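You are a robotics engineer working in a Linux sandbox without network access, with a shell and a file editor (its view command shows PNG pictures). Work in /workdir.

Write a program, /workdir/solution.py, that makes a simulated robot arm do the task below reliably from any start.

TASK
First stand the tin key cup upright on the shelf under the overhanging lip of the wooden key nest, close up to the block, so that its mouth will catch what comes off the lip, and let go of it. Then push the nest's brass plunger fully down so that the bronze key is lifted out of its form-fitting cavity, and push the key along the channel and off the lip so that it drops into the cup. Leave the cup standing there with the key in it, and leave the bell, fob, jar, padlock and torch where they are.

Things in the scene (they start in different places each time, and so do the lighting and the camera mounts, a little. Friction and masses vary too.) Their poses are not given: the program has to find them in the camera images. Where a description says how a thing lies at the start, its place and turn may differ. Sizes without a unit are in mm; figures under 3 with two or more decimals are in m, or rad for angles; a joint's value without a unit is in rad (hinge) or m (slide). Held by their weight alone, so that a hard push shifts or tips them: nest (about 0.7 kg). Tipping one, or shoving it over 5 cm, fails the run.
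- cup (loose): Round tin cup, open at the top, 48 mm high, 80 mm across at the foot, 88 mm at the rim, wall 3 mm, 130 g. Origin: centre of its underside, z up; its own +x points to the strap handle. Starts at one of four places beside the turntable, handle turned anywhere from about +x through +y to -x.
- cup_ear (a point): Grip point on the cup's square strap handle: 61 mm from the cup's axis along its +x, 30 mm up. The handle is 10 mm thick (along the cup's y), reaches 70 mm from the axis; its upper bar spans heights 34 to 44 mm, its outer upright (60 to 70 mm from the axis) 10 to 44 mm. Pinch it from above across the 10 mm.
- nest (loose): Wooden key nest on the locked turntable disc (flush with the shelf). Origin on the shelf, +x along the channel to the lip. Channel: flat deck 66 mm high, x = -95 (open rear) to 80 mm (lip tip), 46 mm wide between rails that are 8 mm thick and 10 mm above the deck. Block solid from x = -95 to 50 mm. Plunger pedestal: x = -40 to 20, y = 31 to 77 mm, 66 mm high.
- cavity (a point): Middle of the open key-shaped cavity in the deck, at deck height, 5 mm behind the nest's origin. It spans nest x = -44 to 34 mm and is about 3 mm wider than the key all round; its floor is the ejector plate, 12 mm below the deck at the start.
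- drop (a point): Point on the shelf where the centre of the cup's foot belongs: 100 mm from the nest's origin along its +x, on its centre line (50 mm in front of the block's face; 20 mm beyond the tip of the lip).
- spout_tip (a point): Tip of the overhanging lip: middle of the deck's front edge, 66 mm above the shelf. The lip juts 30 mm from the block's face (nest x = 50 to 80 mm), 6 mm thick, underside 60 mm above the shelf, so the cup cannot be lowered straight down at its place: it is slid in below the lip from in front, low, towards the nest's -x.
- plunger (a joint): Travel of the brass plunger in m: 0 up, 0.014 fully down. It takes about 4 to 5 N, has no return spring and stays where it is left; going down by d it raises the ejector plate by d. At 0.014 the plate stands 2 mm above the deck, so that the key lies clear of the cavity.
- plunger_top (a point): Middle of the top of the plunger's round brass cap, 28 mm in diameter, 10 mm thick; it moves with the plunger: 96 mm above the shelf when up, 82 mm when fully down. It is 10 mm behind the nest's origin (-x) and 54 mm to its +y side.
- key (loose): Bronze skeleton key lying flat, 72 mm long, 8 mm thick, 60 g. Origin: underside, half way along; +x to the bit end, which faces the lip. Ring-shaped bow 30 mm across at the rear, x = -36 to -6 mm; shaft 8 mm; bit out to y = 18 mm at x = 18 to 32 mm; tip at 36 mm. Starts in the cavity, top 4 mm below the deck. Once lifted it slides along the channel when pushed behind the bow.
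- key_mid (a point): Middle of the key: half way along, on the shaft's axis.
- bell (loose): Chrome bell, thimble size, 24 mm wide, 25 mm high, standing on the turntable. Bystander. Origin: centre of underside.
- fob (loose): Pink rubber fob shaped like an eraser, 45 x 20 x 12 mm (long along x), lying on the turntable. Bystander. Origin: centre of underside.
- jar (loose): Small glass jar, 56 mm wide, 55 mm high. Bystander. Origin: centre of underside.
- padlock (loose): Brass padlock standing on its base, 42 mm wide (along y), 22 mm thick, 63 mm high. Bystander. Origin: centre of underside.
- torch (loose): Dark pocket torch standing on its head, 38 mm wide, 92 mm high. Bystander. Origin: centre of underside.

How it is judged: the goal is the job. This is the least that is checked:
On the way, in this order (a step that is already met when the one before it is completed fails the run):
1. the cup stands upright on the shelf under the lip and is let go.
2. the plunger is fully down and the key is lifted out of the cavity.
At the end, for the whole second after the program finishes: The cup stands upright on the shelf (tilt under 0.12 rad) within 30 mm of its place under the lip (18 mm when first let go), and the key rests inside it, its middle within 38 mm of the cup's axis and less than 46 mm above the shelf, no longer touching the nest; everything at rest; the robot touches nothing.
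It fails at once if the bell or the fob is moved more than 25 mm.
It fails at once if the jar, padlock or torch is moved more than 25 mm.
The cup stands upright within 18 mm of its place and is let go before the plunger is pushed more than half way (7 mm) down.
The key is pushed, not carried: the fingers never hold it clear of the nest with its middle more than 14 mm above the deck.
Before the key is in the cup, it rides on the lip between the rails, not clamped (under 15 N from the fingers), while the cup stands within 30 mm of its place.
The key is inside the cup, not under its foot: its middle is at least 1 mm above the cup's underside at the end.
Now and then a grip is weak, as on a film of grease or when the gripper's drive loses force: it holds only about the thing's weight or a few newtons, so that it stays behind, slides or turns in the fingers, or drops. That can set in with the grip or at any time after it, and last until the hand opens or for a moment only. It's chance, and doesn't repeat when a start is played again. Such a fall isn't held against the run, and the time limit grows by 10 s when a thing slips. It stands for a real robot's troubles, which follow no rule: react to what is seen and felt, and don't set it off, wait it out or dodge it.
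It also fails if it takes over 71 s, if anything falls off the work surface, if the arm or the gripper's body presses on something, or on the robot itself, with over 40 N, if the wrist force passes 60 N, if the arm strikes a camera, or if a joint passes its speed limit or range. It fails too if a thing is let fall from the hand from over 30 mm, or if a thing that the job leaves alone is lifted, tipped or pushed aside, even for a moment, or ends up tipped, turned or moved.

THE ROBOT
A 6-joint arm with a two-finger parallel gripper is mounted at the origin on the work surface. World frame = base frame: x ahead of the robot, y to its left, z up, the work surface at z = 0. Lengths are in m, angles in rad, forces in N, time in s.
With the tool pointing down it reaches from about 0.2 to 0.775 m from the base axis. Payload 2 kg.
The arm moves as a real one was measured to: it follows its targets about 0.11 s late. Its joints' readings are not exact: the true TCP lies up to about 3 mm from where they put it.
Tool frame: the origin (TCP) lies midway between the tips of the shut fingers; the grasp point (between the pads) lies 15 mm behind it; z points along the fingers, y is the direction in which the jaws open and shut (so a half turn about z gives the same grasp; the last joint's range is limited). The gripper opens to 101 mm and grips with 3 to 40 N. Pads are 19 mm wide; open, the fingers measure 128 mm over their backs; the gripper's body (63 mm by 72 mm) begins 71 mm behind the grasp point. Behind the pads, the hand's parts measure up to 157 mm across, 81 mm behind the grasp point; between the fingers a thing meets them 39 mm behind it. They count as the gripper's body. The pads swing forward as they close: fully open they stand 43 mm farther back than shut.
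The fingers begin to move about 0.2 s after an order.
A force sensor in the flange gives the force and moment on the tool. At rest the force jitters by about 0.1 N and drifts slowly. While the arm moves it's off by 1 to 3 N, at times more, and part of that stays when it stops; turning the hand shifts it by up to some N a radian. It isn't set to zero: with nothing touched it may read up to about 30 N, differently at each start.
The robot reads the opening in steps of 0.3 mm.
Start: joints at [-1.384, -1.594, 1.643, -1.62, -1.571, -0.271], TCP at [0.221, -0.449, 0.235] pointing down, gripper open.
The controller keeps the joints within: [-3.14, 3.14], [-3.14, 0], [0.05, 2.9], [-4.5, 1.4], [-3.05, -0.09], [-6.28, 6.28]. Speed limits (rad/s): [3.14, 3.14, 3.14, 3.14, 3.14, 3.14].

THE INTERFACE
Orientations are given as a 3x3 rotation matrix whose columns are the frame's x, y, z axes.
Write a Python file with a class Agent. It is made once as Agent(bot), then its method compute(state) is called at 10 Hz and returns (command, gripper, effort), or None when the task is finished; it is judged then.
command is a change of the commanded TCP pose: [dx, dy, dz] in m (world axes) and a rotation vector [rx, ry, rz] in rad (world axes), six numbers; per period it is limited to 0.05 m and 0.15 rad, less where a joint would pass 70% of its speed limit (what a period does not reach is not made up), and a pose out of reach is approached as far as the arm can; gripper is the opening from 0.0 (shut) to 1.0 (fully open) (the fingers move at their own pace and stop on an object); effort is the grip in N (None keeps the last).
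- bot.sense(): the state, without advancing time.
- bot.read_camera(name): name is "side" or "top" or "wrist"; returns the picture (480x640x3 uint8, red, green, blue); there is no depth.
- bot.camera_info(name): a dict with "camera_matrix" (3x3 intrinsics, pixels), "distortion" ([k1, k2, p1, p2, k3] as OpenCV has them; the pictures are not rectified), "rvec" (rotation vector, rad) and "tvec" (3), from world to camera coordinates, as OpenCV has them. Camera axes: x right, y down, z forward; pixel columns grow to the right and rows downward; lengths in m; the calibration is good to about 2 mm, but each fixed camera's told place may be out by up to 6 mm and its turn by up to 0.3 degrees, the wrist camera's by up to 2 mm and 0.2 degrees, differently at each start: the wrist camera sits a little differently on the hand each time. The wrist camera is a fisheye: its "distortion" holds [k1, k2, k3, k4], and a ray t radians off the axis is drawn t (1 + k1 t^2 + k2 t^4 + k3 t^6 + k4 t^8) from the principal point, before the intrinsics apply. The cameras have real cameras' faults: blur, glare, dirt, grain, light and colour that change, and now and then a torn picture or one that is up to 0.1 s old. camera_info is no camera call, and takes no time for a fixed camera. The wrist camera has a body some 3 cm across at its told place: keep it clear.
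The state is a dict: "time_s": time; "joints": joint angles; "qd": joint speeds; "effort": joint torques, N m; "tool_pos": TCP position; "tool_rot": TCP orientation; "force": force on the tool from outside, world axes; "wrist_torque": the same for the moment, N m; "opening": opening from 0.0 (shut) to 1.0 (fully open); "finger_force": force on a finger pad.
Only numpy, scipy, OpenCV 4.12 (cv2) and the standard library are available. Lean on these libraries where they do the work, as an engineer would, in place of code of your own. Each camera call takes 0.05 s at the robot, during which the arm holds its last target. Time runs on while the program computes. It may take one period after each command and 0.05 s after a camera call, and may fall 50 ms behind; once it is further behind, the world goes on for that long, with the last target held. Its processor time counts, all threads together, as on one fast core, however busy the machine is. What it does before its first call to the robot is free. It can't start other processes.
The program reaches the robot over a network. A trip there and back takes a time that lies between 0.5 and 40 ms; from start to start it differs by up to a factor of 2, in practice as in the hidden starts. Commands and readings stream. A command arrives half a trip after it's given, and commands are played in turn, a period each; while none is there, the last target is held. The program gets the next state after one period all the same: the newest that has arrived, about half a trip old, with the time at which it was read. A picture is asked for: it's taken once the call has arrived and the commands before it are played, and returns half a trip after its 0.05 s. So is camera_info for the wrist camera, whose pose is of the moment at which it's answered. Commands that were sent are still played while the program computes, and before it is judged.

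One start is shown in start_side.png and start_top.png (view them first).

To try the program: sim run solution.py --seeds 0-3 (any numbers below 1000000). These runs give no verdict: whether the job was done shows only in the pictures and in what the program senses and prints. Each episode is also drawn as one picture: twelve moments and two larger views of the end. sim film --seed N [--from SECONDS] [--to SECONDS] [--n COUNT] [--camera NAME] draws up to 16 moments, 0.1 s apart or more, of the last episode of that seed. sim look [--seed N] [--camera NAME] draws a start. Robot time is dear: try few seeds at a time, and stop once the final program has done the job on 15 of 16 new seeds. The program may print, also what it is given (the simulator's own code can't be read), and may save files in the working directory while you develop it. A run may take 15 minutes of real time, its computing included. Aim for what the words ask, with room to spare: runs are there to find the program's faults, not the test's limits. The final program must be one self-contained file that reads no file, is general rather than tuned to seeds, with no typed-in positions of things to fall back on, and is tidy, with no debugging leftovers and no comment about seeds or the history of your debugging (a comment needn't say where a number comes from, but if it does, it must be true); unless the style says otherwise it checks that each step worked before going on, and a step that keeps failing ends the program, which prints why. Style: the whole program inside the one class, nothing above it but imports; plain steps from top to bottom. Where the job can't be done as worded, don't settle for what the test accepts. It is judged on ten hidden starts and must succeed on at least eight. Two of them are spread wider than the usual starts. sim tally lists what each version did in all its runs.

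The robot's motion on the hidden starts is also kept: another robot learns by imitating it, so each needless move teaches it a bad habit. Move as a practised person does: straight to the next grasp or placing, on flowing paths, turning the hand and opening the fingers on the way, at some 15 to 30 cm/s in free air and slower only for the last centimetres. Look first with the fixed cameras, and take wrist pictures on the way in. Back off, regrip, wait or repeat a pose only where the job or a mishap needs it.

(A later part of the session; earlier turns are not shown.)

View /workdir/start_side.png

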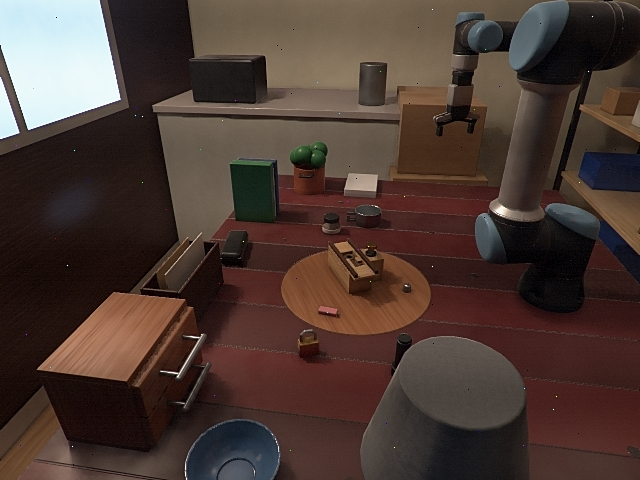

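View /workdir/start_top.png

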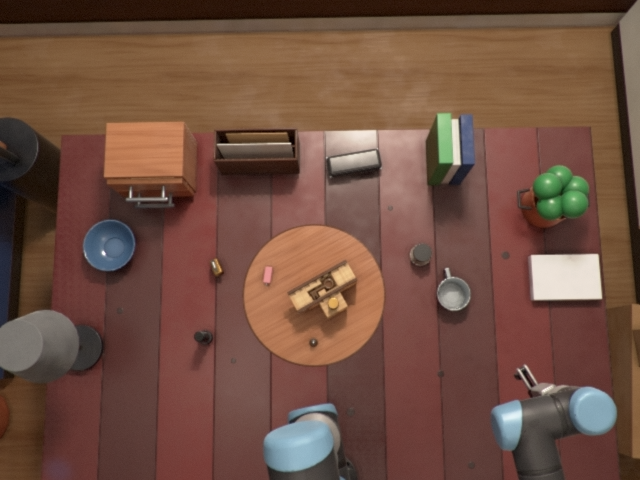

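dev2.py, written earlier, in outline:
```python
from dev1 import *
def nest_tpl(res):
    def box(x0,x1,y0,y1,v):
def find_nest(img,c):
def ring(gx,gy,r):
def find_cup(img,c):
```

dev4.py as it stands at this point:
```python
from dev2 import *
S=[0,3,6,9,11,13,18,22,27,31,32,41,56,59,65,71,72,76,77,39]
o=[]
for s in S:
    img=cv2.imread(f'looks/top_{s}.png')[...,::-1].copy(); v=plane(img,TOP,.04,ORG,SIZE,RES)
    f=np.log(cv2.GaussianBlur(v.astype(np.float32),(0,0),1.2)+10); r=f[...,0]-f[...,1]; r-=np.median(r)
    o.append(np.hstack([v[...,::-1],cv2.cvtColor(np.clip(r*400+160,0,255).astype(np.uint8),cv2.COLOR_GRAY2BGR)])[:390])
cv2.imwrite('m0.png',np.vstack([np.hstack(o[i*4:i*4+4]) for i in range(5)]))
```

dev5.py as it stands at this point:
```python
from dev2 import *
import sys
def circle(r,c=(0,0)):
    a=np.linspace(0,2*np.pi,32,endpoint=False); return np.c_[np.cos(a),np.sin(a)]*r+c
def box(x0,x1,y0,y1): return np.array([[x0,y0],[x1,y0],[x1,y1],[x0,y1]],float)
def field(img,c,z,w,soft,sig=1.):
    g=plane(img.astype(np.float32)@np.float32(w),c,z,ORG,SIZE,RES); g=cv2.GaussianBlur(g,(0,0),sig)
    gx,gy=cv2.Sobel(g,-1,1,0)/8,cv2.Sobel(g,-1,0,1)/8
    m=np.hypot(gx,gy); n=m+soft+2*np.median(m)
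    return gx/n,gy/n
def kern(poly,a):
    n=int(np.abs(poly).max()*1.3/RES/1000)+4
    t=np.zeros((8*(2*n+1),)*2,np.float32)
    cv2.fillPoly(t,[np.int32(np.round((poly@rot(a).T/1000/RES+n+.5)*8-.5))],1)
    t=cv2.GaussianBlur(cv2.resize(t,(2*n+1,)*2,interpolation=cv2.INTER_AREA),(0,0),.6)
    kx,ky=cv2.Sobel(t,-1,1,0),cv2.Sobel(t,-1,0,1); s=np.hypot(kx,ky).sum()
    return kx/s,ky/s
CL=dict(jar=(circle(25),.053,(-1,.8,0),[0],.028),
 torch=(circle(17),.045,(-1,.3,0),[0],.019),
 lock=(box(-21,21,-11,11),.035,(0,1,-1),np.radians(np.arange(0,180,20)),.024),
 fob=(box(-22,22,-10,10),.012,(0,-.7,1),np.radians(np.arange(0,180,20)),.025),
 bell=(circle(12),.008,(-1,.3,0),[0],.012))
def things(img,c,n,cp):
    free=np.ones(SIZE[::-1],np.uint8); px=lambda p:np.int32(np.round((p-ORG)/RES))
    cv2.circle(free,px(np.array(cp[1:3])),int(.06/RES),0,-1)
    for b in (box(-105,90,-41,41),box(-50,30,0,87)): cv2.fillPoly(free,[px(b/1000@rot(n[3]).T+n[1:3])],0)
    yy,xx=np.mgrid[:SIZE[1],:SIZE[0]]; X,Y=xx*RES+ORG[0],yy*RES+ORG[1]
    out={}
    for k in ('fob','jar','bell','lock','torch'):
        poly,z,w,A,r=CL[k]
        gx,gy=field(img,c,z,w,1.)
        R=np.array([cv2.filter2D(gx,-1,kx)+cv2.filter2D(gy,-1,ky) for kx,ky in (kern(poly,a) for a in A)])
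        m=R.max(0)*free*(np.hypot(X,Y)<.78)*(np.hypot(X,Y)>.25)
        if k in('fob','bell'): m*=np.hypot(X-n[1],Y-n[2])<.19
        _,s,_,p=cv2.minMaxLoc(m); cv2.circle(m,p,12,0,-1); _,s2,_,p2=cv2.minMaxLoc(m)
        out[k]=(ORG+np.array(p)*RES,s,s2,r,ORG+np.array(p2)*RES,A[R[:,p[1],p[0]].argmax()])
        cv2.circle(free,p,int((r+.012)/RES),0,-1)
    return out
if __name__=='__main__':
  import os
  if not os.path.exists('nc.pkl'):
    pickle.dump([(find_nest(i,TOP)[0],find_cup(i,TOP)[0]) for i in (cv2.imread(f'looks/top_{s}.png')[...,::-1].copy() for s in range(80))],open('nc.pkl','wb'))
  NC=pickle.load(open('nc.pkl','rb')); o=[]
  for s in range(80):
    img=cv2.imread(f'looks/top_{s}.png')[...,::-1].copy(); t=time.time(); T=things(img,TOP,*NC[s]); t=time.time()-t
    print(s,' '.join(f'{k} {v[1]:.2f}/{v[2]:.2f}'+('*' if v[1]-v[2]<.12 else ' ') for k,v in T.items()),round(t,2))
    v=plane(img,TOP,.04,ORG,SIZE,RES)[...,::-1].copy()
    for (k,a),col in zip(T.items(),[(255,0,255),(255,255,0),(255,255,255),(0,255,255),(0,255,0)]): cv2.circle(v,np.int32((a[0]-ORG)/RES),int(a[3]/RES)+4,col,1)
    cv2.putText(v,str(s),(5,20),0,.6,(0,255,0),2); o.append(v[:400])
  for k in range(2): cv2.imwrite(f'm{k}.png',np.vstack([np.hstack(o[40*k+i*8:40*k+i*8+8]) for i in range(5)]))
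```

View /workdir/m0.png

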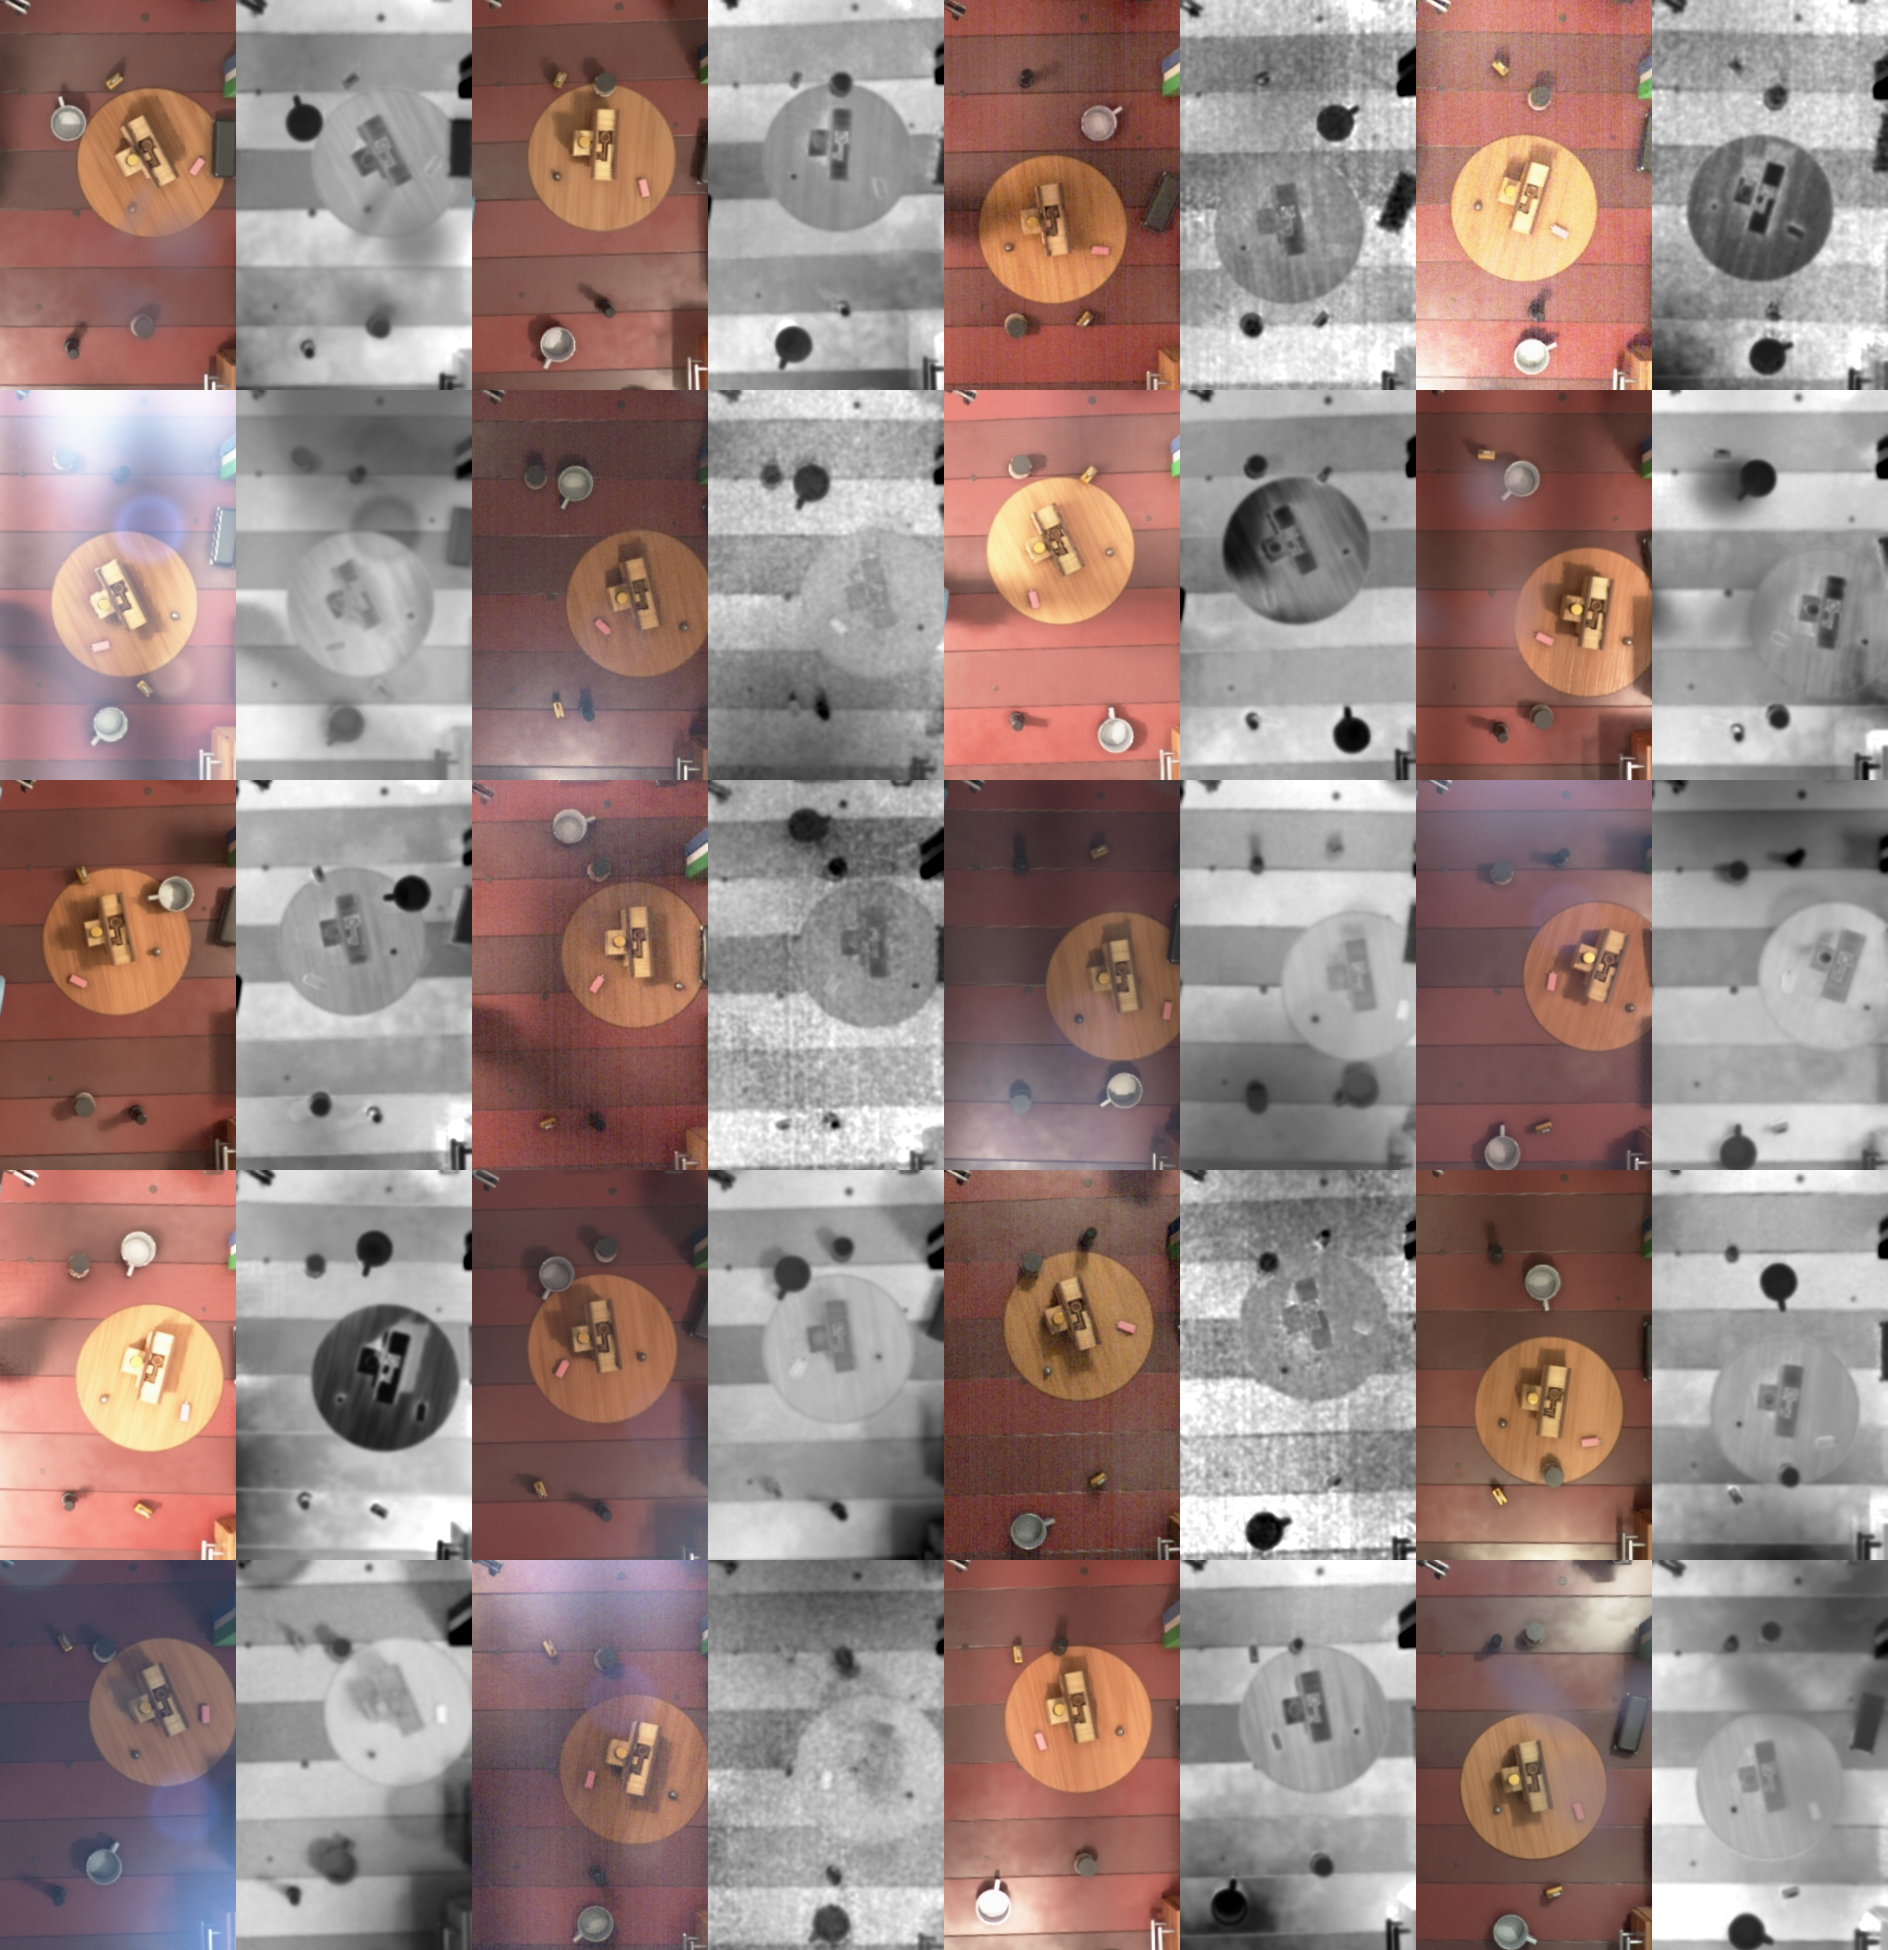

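```bash
cd /workdir; cat > dev6.py <<'E'
from dev2 import *
from dev5 import box,circle
import sys
ORG=np.array([0.22,-0.52]); SIZE=(248,416)
def blob(f,rin,rout,q=4):
    P=16; g=cv2.copyMakeBorder(f,P,P,P,P,cv2.BORDER_REPLICATE); H,W=f.shape
    sh=lambda v:g[P+v[1]:P+v[1]+H,P+v[0]:P+v[0]+W]
    A=np.arange(12)*np.pi/6; U=np.c_[np.cos(A),np.sin(A)]/RES/1000
    d=np.array([sh(np.int32(np.round(u*rout)))-sh(np.int32(np.round(u*rin))) for u in U])
    return d.mean(0)-q*d.std(0)
CL=dict(fob=(.012,(0,.8,-1),3,28,25,.8),lock=(.035,(0,-1,1),4,28,24,.8),jar=(.053,(1,-1,0),16,31,28,.8),bell=(.01,(1,-.3,-.2),5,17,12,1.),torch=(.045,(1,-.3,0),7,27,19,.8))
def things(img,c,n,cp):
    free=np.ones(SIZE[::-1],np.uint8); px=lambda p:np.int32(np.round((p-ORG)/RES))
    cv2.circle(free,px(np.array(cp[1:3])),int(.064/RES),0,-1)
    cv2.circle(free,px(np.array(cp[1:3])+.06*rot(cp[3])[:,0]),int(.02/RES),0,-1)
    for b in (box(-115,100,-51,51),box(-60,50,0,92)): cv2.fillPoly(free,[px(b/1000@rot(n[3]).T+n[1:3])],0)
    yy,xx=np.mgrid[:SIZE[1],:SIZE[0]]; X,Y=xx*RES+ORG[0],yy*RES+ORG[1]
    L=np.log(img.astype(np.float32)+10); out={}
    for k,(z,w,ri,ro,r,q) in CL.items():
        f=cv2.GaussianBlur(plane(L@np.float32(w),c,z,ORG,SIZE,RES),(0,0),1.2)
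        m=blob(f,ri,ro,q)*free
        dn=np.hypot(X-n[1],Y-n[2])
        m*=(dn<.18) if k in('fob','bell') else (np.hypot(X,Y)<.74)*(X>.28)*(np.abs(Y)<.47)
        _,s,_,p=cv2.minMaxLoc(m); cv2.circle(m,p,12,0,-1); _,s2,_,p2=cv2.minMaxLoc(m)
        out[k]=(ORG+np.array(p)*RES,s,s2,r/1000)
        cv2.circle(free,p,int((r/1000+.02)/RES),0,-1)
    return out
if __name__=='__main__':
  NC=pickle.load(open('nc.pkl','rb')); o=[]
  for s in range(80):
    img=cv2.imread(f'looks/top_{s}.png')[...,::-1].copy(); t=time.time(); T=things(img,TOP,*NC[s]); t=time.time()-t
    if any(v[1]<1.5*v[2] for v in T.values()): print(s,' '.join(f'{k} {v[1]:.2f}/{v[2]:.2f}'+('*' if v[1]<1.5*v[2] else ' ') for k,v in T.items()),round(t,2))
    v=plane(img,TOP,.04,ORG,SIZE,RES)[...,::-1].copy()
    for (k,a),col in zip(T.items(),[(255,0,255),(0,255,255),(255,255,0),(255,255,255),(0,255,0)]): cv2.circle(v,np.int32(np.round((a[0]-ORG)/RES)),int(a[3]/RES)+4,col,1)
    cv2.putText(v,str(s),(5,40),0,.6,(0,255,0),2); o.append(v[15:390,15:])
  for k in range(2): cv2.imwrite(f'm{k}.png',np.vstack([np.hstack(o[40*k+i*8:40*k+i*8+8]) for i in range(5)]))
E
python3 dev6.py
```

View /workdir/m0.png

View /workdir/m1.png

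```text
0 fob 0.33/0.09  lock 0.21/0.12  jar 0.14/0.09  bell 0.06/0.03  torch 0.15/0.14* 0.03
2 fob 0.40/0.14  lock 0.22/0.20* jar 0.20/0.15* bell 0.21/0.04  torch 0.28/0.26* 0.03
5 fob 0.28/0.12  lock 0.25/0.05  jar 0.18/0.16* bell 0.18/0.05  torch 0.25/0.17* 0.03
7 fob 0.29/0.07  lock 0.37/0.05  jar 0.21/0.17* bell 0.20/0.09  torch 0.38/0.21  0.03
9 fob 0.26/0.14  lock 0.30/0.15  jar 0.15/0.11* bell 0.13/0.04  torch 0.39/0.16  0.03
11 fob 0.14/0.09* lock 0.16/0.03  jar 0.08/0.04  bell 0.04/0.03* torch 0.09/0.08* 0.03
13 fob 0.14/0.13* lock 0.22/0.08  jar 0.16/0.12* bell 0.17/0.05  torch 0.22/0.15* 0.03
14 fob 0.29/0.16  lock 0.37/0.03  jar 0.16/0.12* bell 0.22/0.09  torch 0.25/0.22* 0.03
15 fob 0.31/0.17  lock 0.29/0.04  jar 0.17/0.13* bell 0.17/0.02  torch 0.39/0.26  0.03
16 fob 0.35/0.15  lock 0.38/0.11  jar 0.15/0.13* bell 0.24/0.01  torch 0.23/0.20* 0.03
17 fob 0.32/0.06  lock 0.29/0.12  jar 0.08/0.07* bell 0.24/0.05  torch 0.21/0.18* 0.03
18 fob 0.28/0.12  lock 0.20/0.06  jar 0.17/0.16* bell 0.13/0.02  torch 0.11/0.11* 0.03
20 fob 0.28/0.16  lock 0.24/0.12  jar 0.21/0.16* bell 0.10/0.03  torch 0.13/0.12* 0.03
21 fob 0.23/0.07  lock 0.34/0.06  jar 0.19/0.11  bell 0.25/0.04  torch 0.34/0.26* 0.03
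25 fob 0.26/0.16  lock 0.16/0.06  jar 0.16/0.13* bell 0.20/0.02  torch 0.18/0.16* 0.03
26 fob 0.31/0.19  lock 0.23/0.13  jar 0.21/0.16* bell 0.21/0.01  torch 0.23/0.09  0.03
28 fob 0.35/0.11  lock 0.23/0.04  jar 0.16/0.14* bell 0.19/0.05  torch 0.21/0.14  0.03
30 fob 0.34/0.16  lock 0.24/0.05  jar 0.20/0.09  bell 0.20/0.00  torch 0.45/0.30* 0.03
31 fob 0.26/0.13  lock 0.31/0.12  jar 0.18/0.17* bell 0.08/0.05* torch 0.42/0.21  0.03
32 fob 0.21/0.12  lock 0.24/0.05  jar 0.17/0.04  bell 0.24/0.06  torch 0.16/0.15* 0.03
33 fob 0.38/0.16  lock 0.35/0.06  jar 0.21/0.11  bell 0.22/0.01  torch 0.21/0.15* 0.03
35 fob 0.32/0.12  lock 0.27/0.05  jar 0.19/0.16* bell 0.10/0.01  torch 0.26/0.18* 0.03
36 fob 0.32/0.07  lock 0.30/0.04  jar 0.17/0.14* bell 0.24/0.04  torch 0.38/0.31* 0.03
39 fob 0.18/0.10  lock 0.37/0.04  jar 0.11/0.10* bell 0.04/0.02  torch 0.31/0.27* 0.03
40 fob 0.28/0.11  lock 0.34/0.02  jar 0.17/0.12* bell 0.21/0.04  torch 0.29/0.22* 0.03
41 fob 0.22/0.14  lock 0.26/0.05  jar 0.14/0.11* bell 0.21/0.08  torch 0.21/0.20* 0.03
42 fob 0.32/0.19  lock 0.32/0.04  jar 0.16/0.15* bell 0.17/0.04  torch 0.16/0.14* 0.03
44 fob 0.26/0.14  lock 0.27/0.04  jar 0.16/0.15* bell 0.19/0.01  torch 0.12/0.10* 0.03
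45 fob 0.32/0.17  lock 0.25/0.08  jar 0.20/0.18* bell 0.11/0.04  torch 0.36/0.18  0.03
47 fob 0.26/0.10  lock 0.30/0.04  jar 0.17/0.16* bell 0.13/0.04  torch 0.24/0.14  0.03
48 fob 0.33/0.17  lock 0.31/0.02  jar 0.19/0.18* bell 0.20/0.05  torch 0.14/0.13* 0.03
50 fob 0.36/0.18  lock 0.32/0.06  jar 0.17/0.11  bell 0.11/0.09* torch 0.39/0.16  0.03
52 fob 0.42/0.29* lock 0.29/0.08  jar 0.18/0.17* bell 0.17/0.02  torch 0.19/0.16* 0.03
55 fob 0.28/0.07  lock 0.31/0.05  jar 0.16/0.10  bell 0.17/0.05  torch 0.27/0.20* 0.03
57 fob 0.34/0.17  lock 0.26/0.05  jar 0.18/0.16* bell 0.20/0.03  torch 0.09/0.09* 0.03
58 fob 0.30/0.11  lock 0.29/0.04  jar 0.21/0.15* bell 0.16/0.03  torch 0.12/0.10* 0.03
59 fob 0.27/0.13  lock 0.22/0.06  jar 0.18/0.13* bell 0.24/0.01  torch 0.23/0.14  0.03
61 fob 0.27/0.09  lock 0.33/0.03  jar 0.20/0.19* bell 0.23/0.08  torch 0.20/0.18* 0.03
62 fob 0.25/0.16  lock 0.27/0.03  jar 0.16/0.15* bell 0.12/0.03  torch 0.17/0.15* 0.03
63 fob 0.33/0.18  lock 0.37/0.06  jar 0.21/0.14* bell 0.23/0.05  torch 0.45/0.13  0.03
64 fob 0.21/0.19* lock 0.26/0.04  jar 0.17/0.15* bell 0.15/0.01  torch 0.15/0.15* 0.03
65 fob 0.30/0.23* lock 0.32/0.23* jar 0.22/0.08  bell 0.16/0.05  torch 0.38/0.22  0.03
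66 fob 0.41/0.26  lock 0.37/0.07  jar 0.22/0.15* bell 0.07/0.02  torch 0.34/0.20  0.03
68 fob 0.31/0.12  lock 0.29/0.07  jar 0.17/0.15* bell 0.17/0.02  torch 0.22/0.16* 0.03
69 fob 0.37/0.17  lock 0.31/0.23* jar 0.17/0.07  bell 0.23/0.05  torch 0.41/0.20  0.03
70 fob 0.41/0.22  lock 0.32/0.11  jar 0.22/0.18* bell 0.19/0.09  torch 0.15/0.14* 0.03
71 fob 0.27/0.13  lock 0.36/0.12  jar 0.19/0.18* bell 0.20/0.01  torch 0.13/0.11* 0.03
72 fob 0.15/0.11* lock 0.21/0.06  jar 0.21/0.12  bell 0.23/0.04  torch 0.14/0.13* 0.03
74 fob 0.27/0.10  lock 0.28/0.12  jar 0.17/0.14* bell 0.17/0.04  torch 0.22/0.12  0.03
75 fob 0.32/0.19  lock 0.33/0.06  jar 0.16/0.13* bell 0.15/0.05  torch 0.18/0.14* 0.03
76 fob 0.14/0.12* lock 0.20/0.09  jar 0.15/0.08  bell 0.19/0.04  torch 0.15/0.11* 0.03
77 fob 0.31/0.16  lock 0.24/0.05  jar 0.16/0.12* bell 0.20/0.14* torch 0.28/0.19* 0.03
78 fob 0.24/0.16  lock 0.23/0.06  jar 0.18/0.17* bell 0.21/0.05  torch 0.12/0.11* 0.03
```

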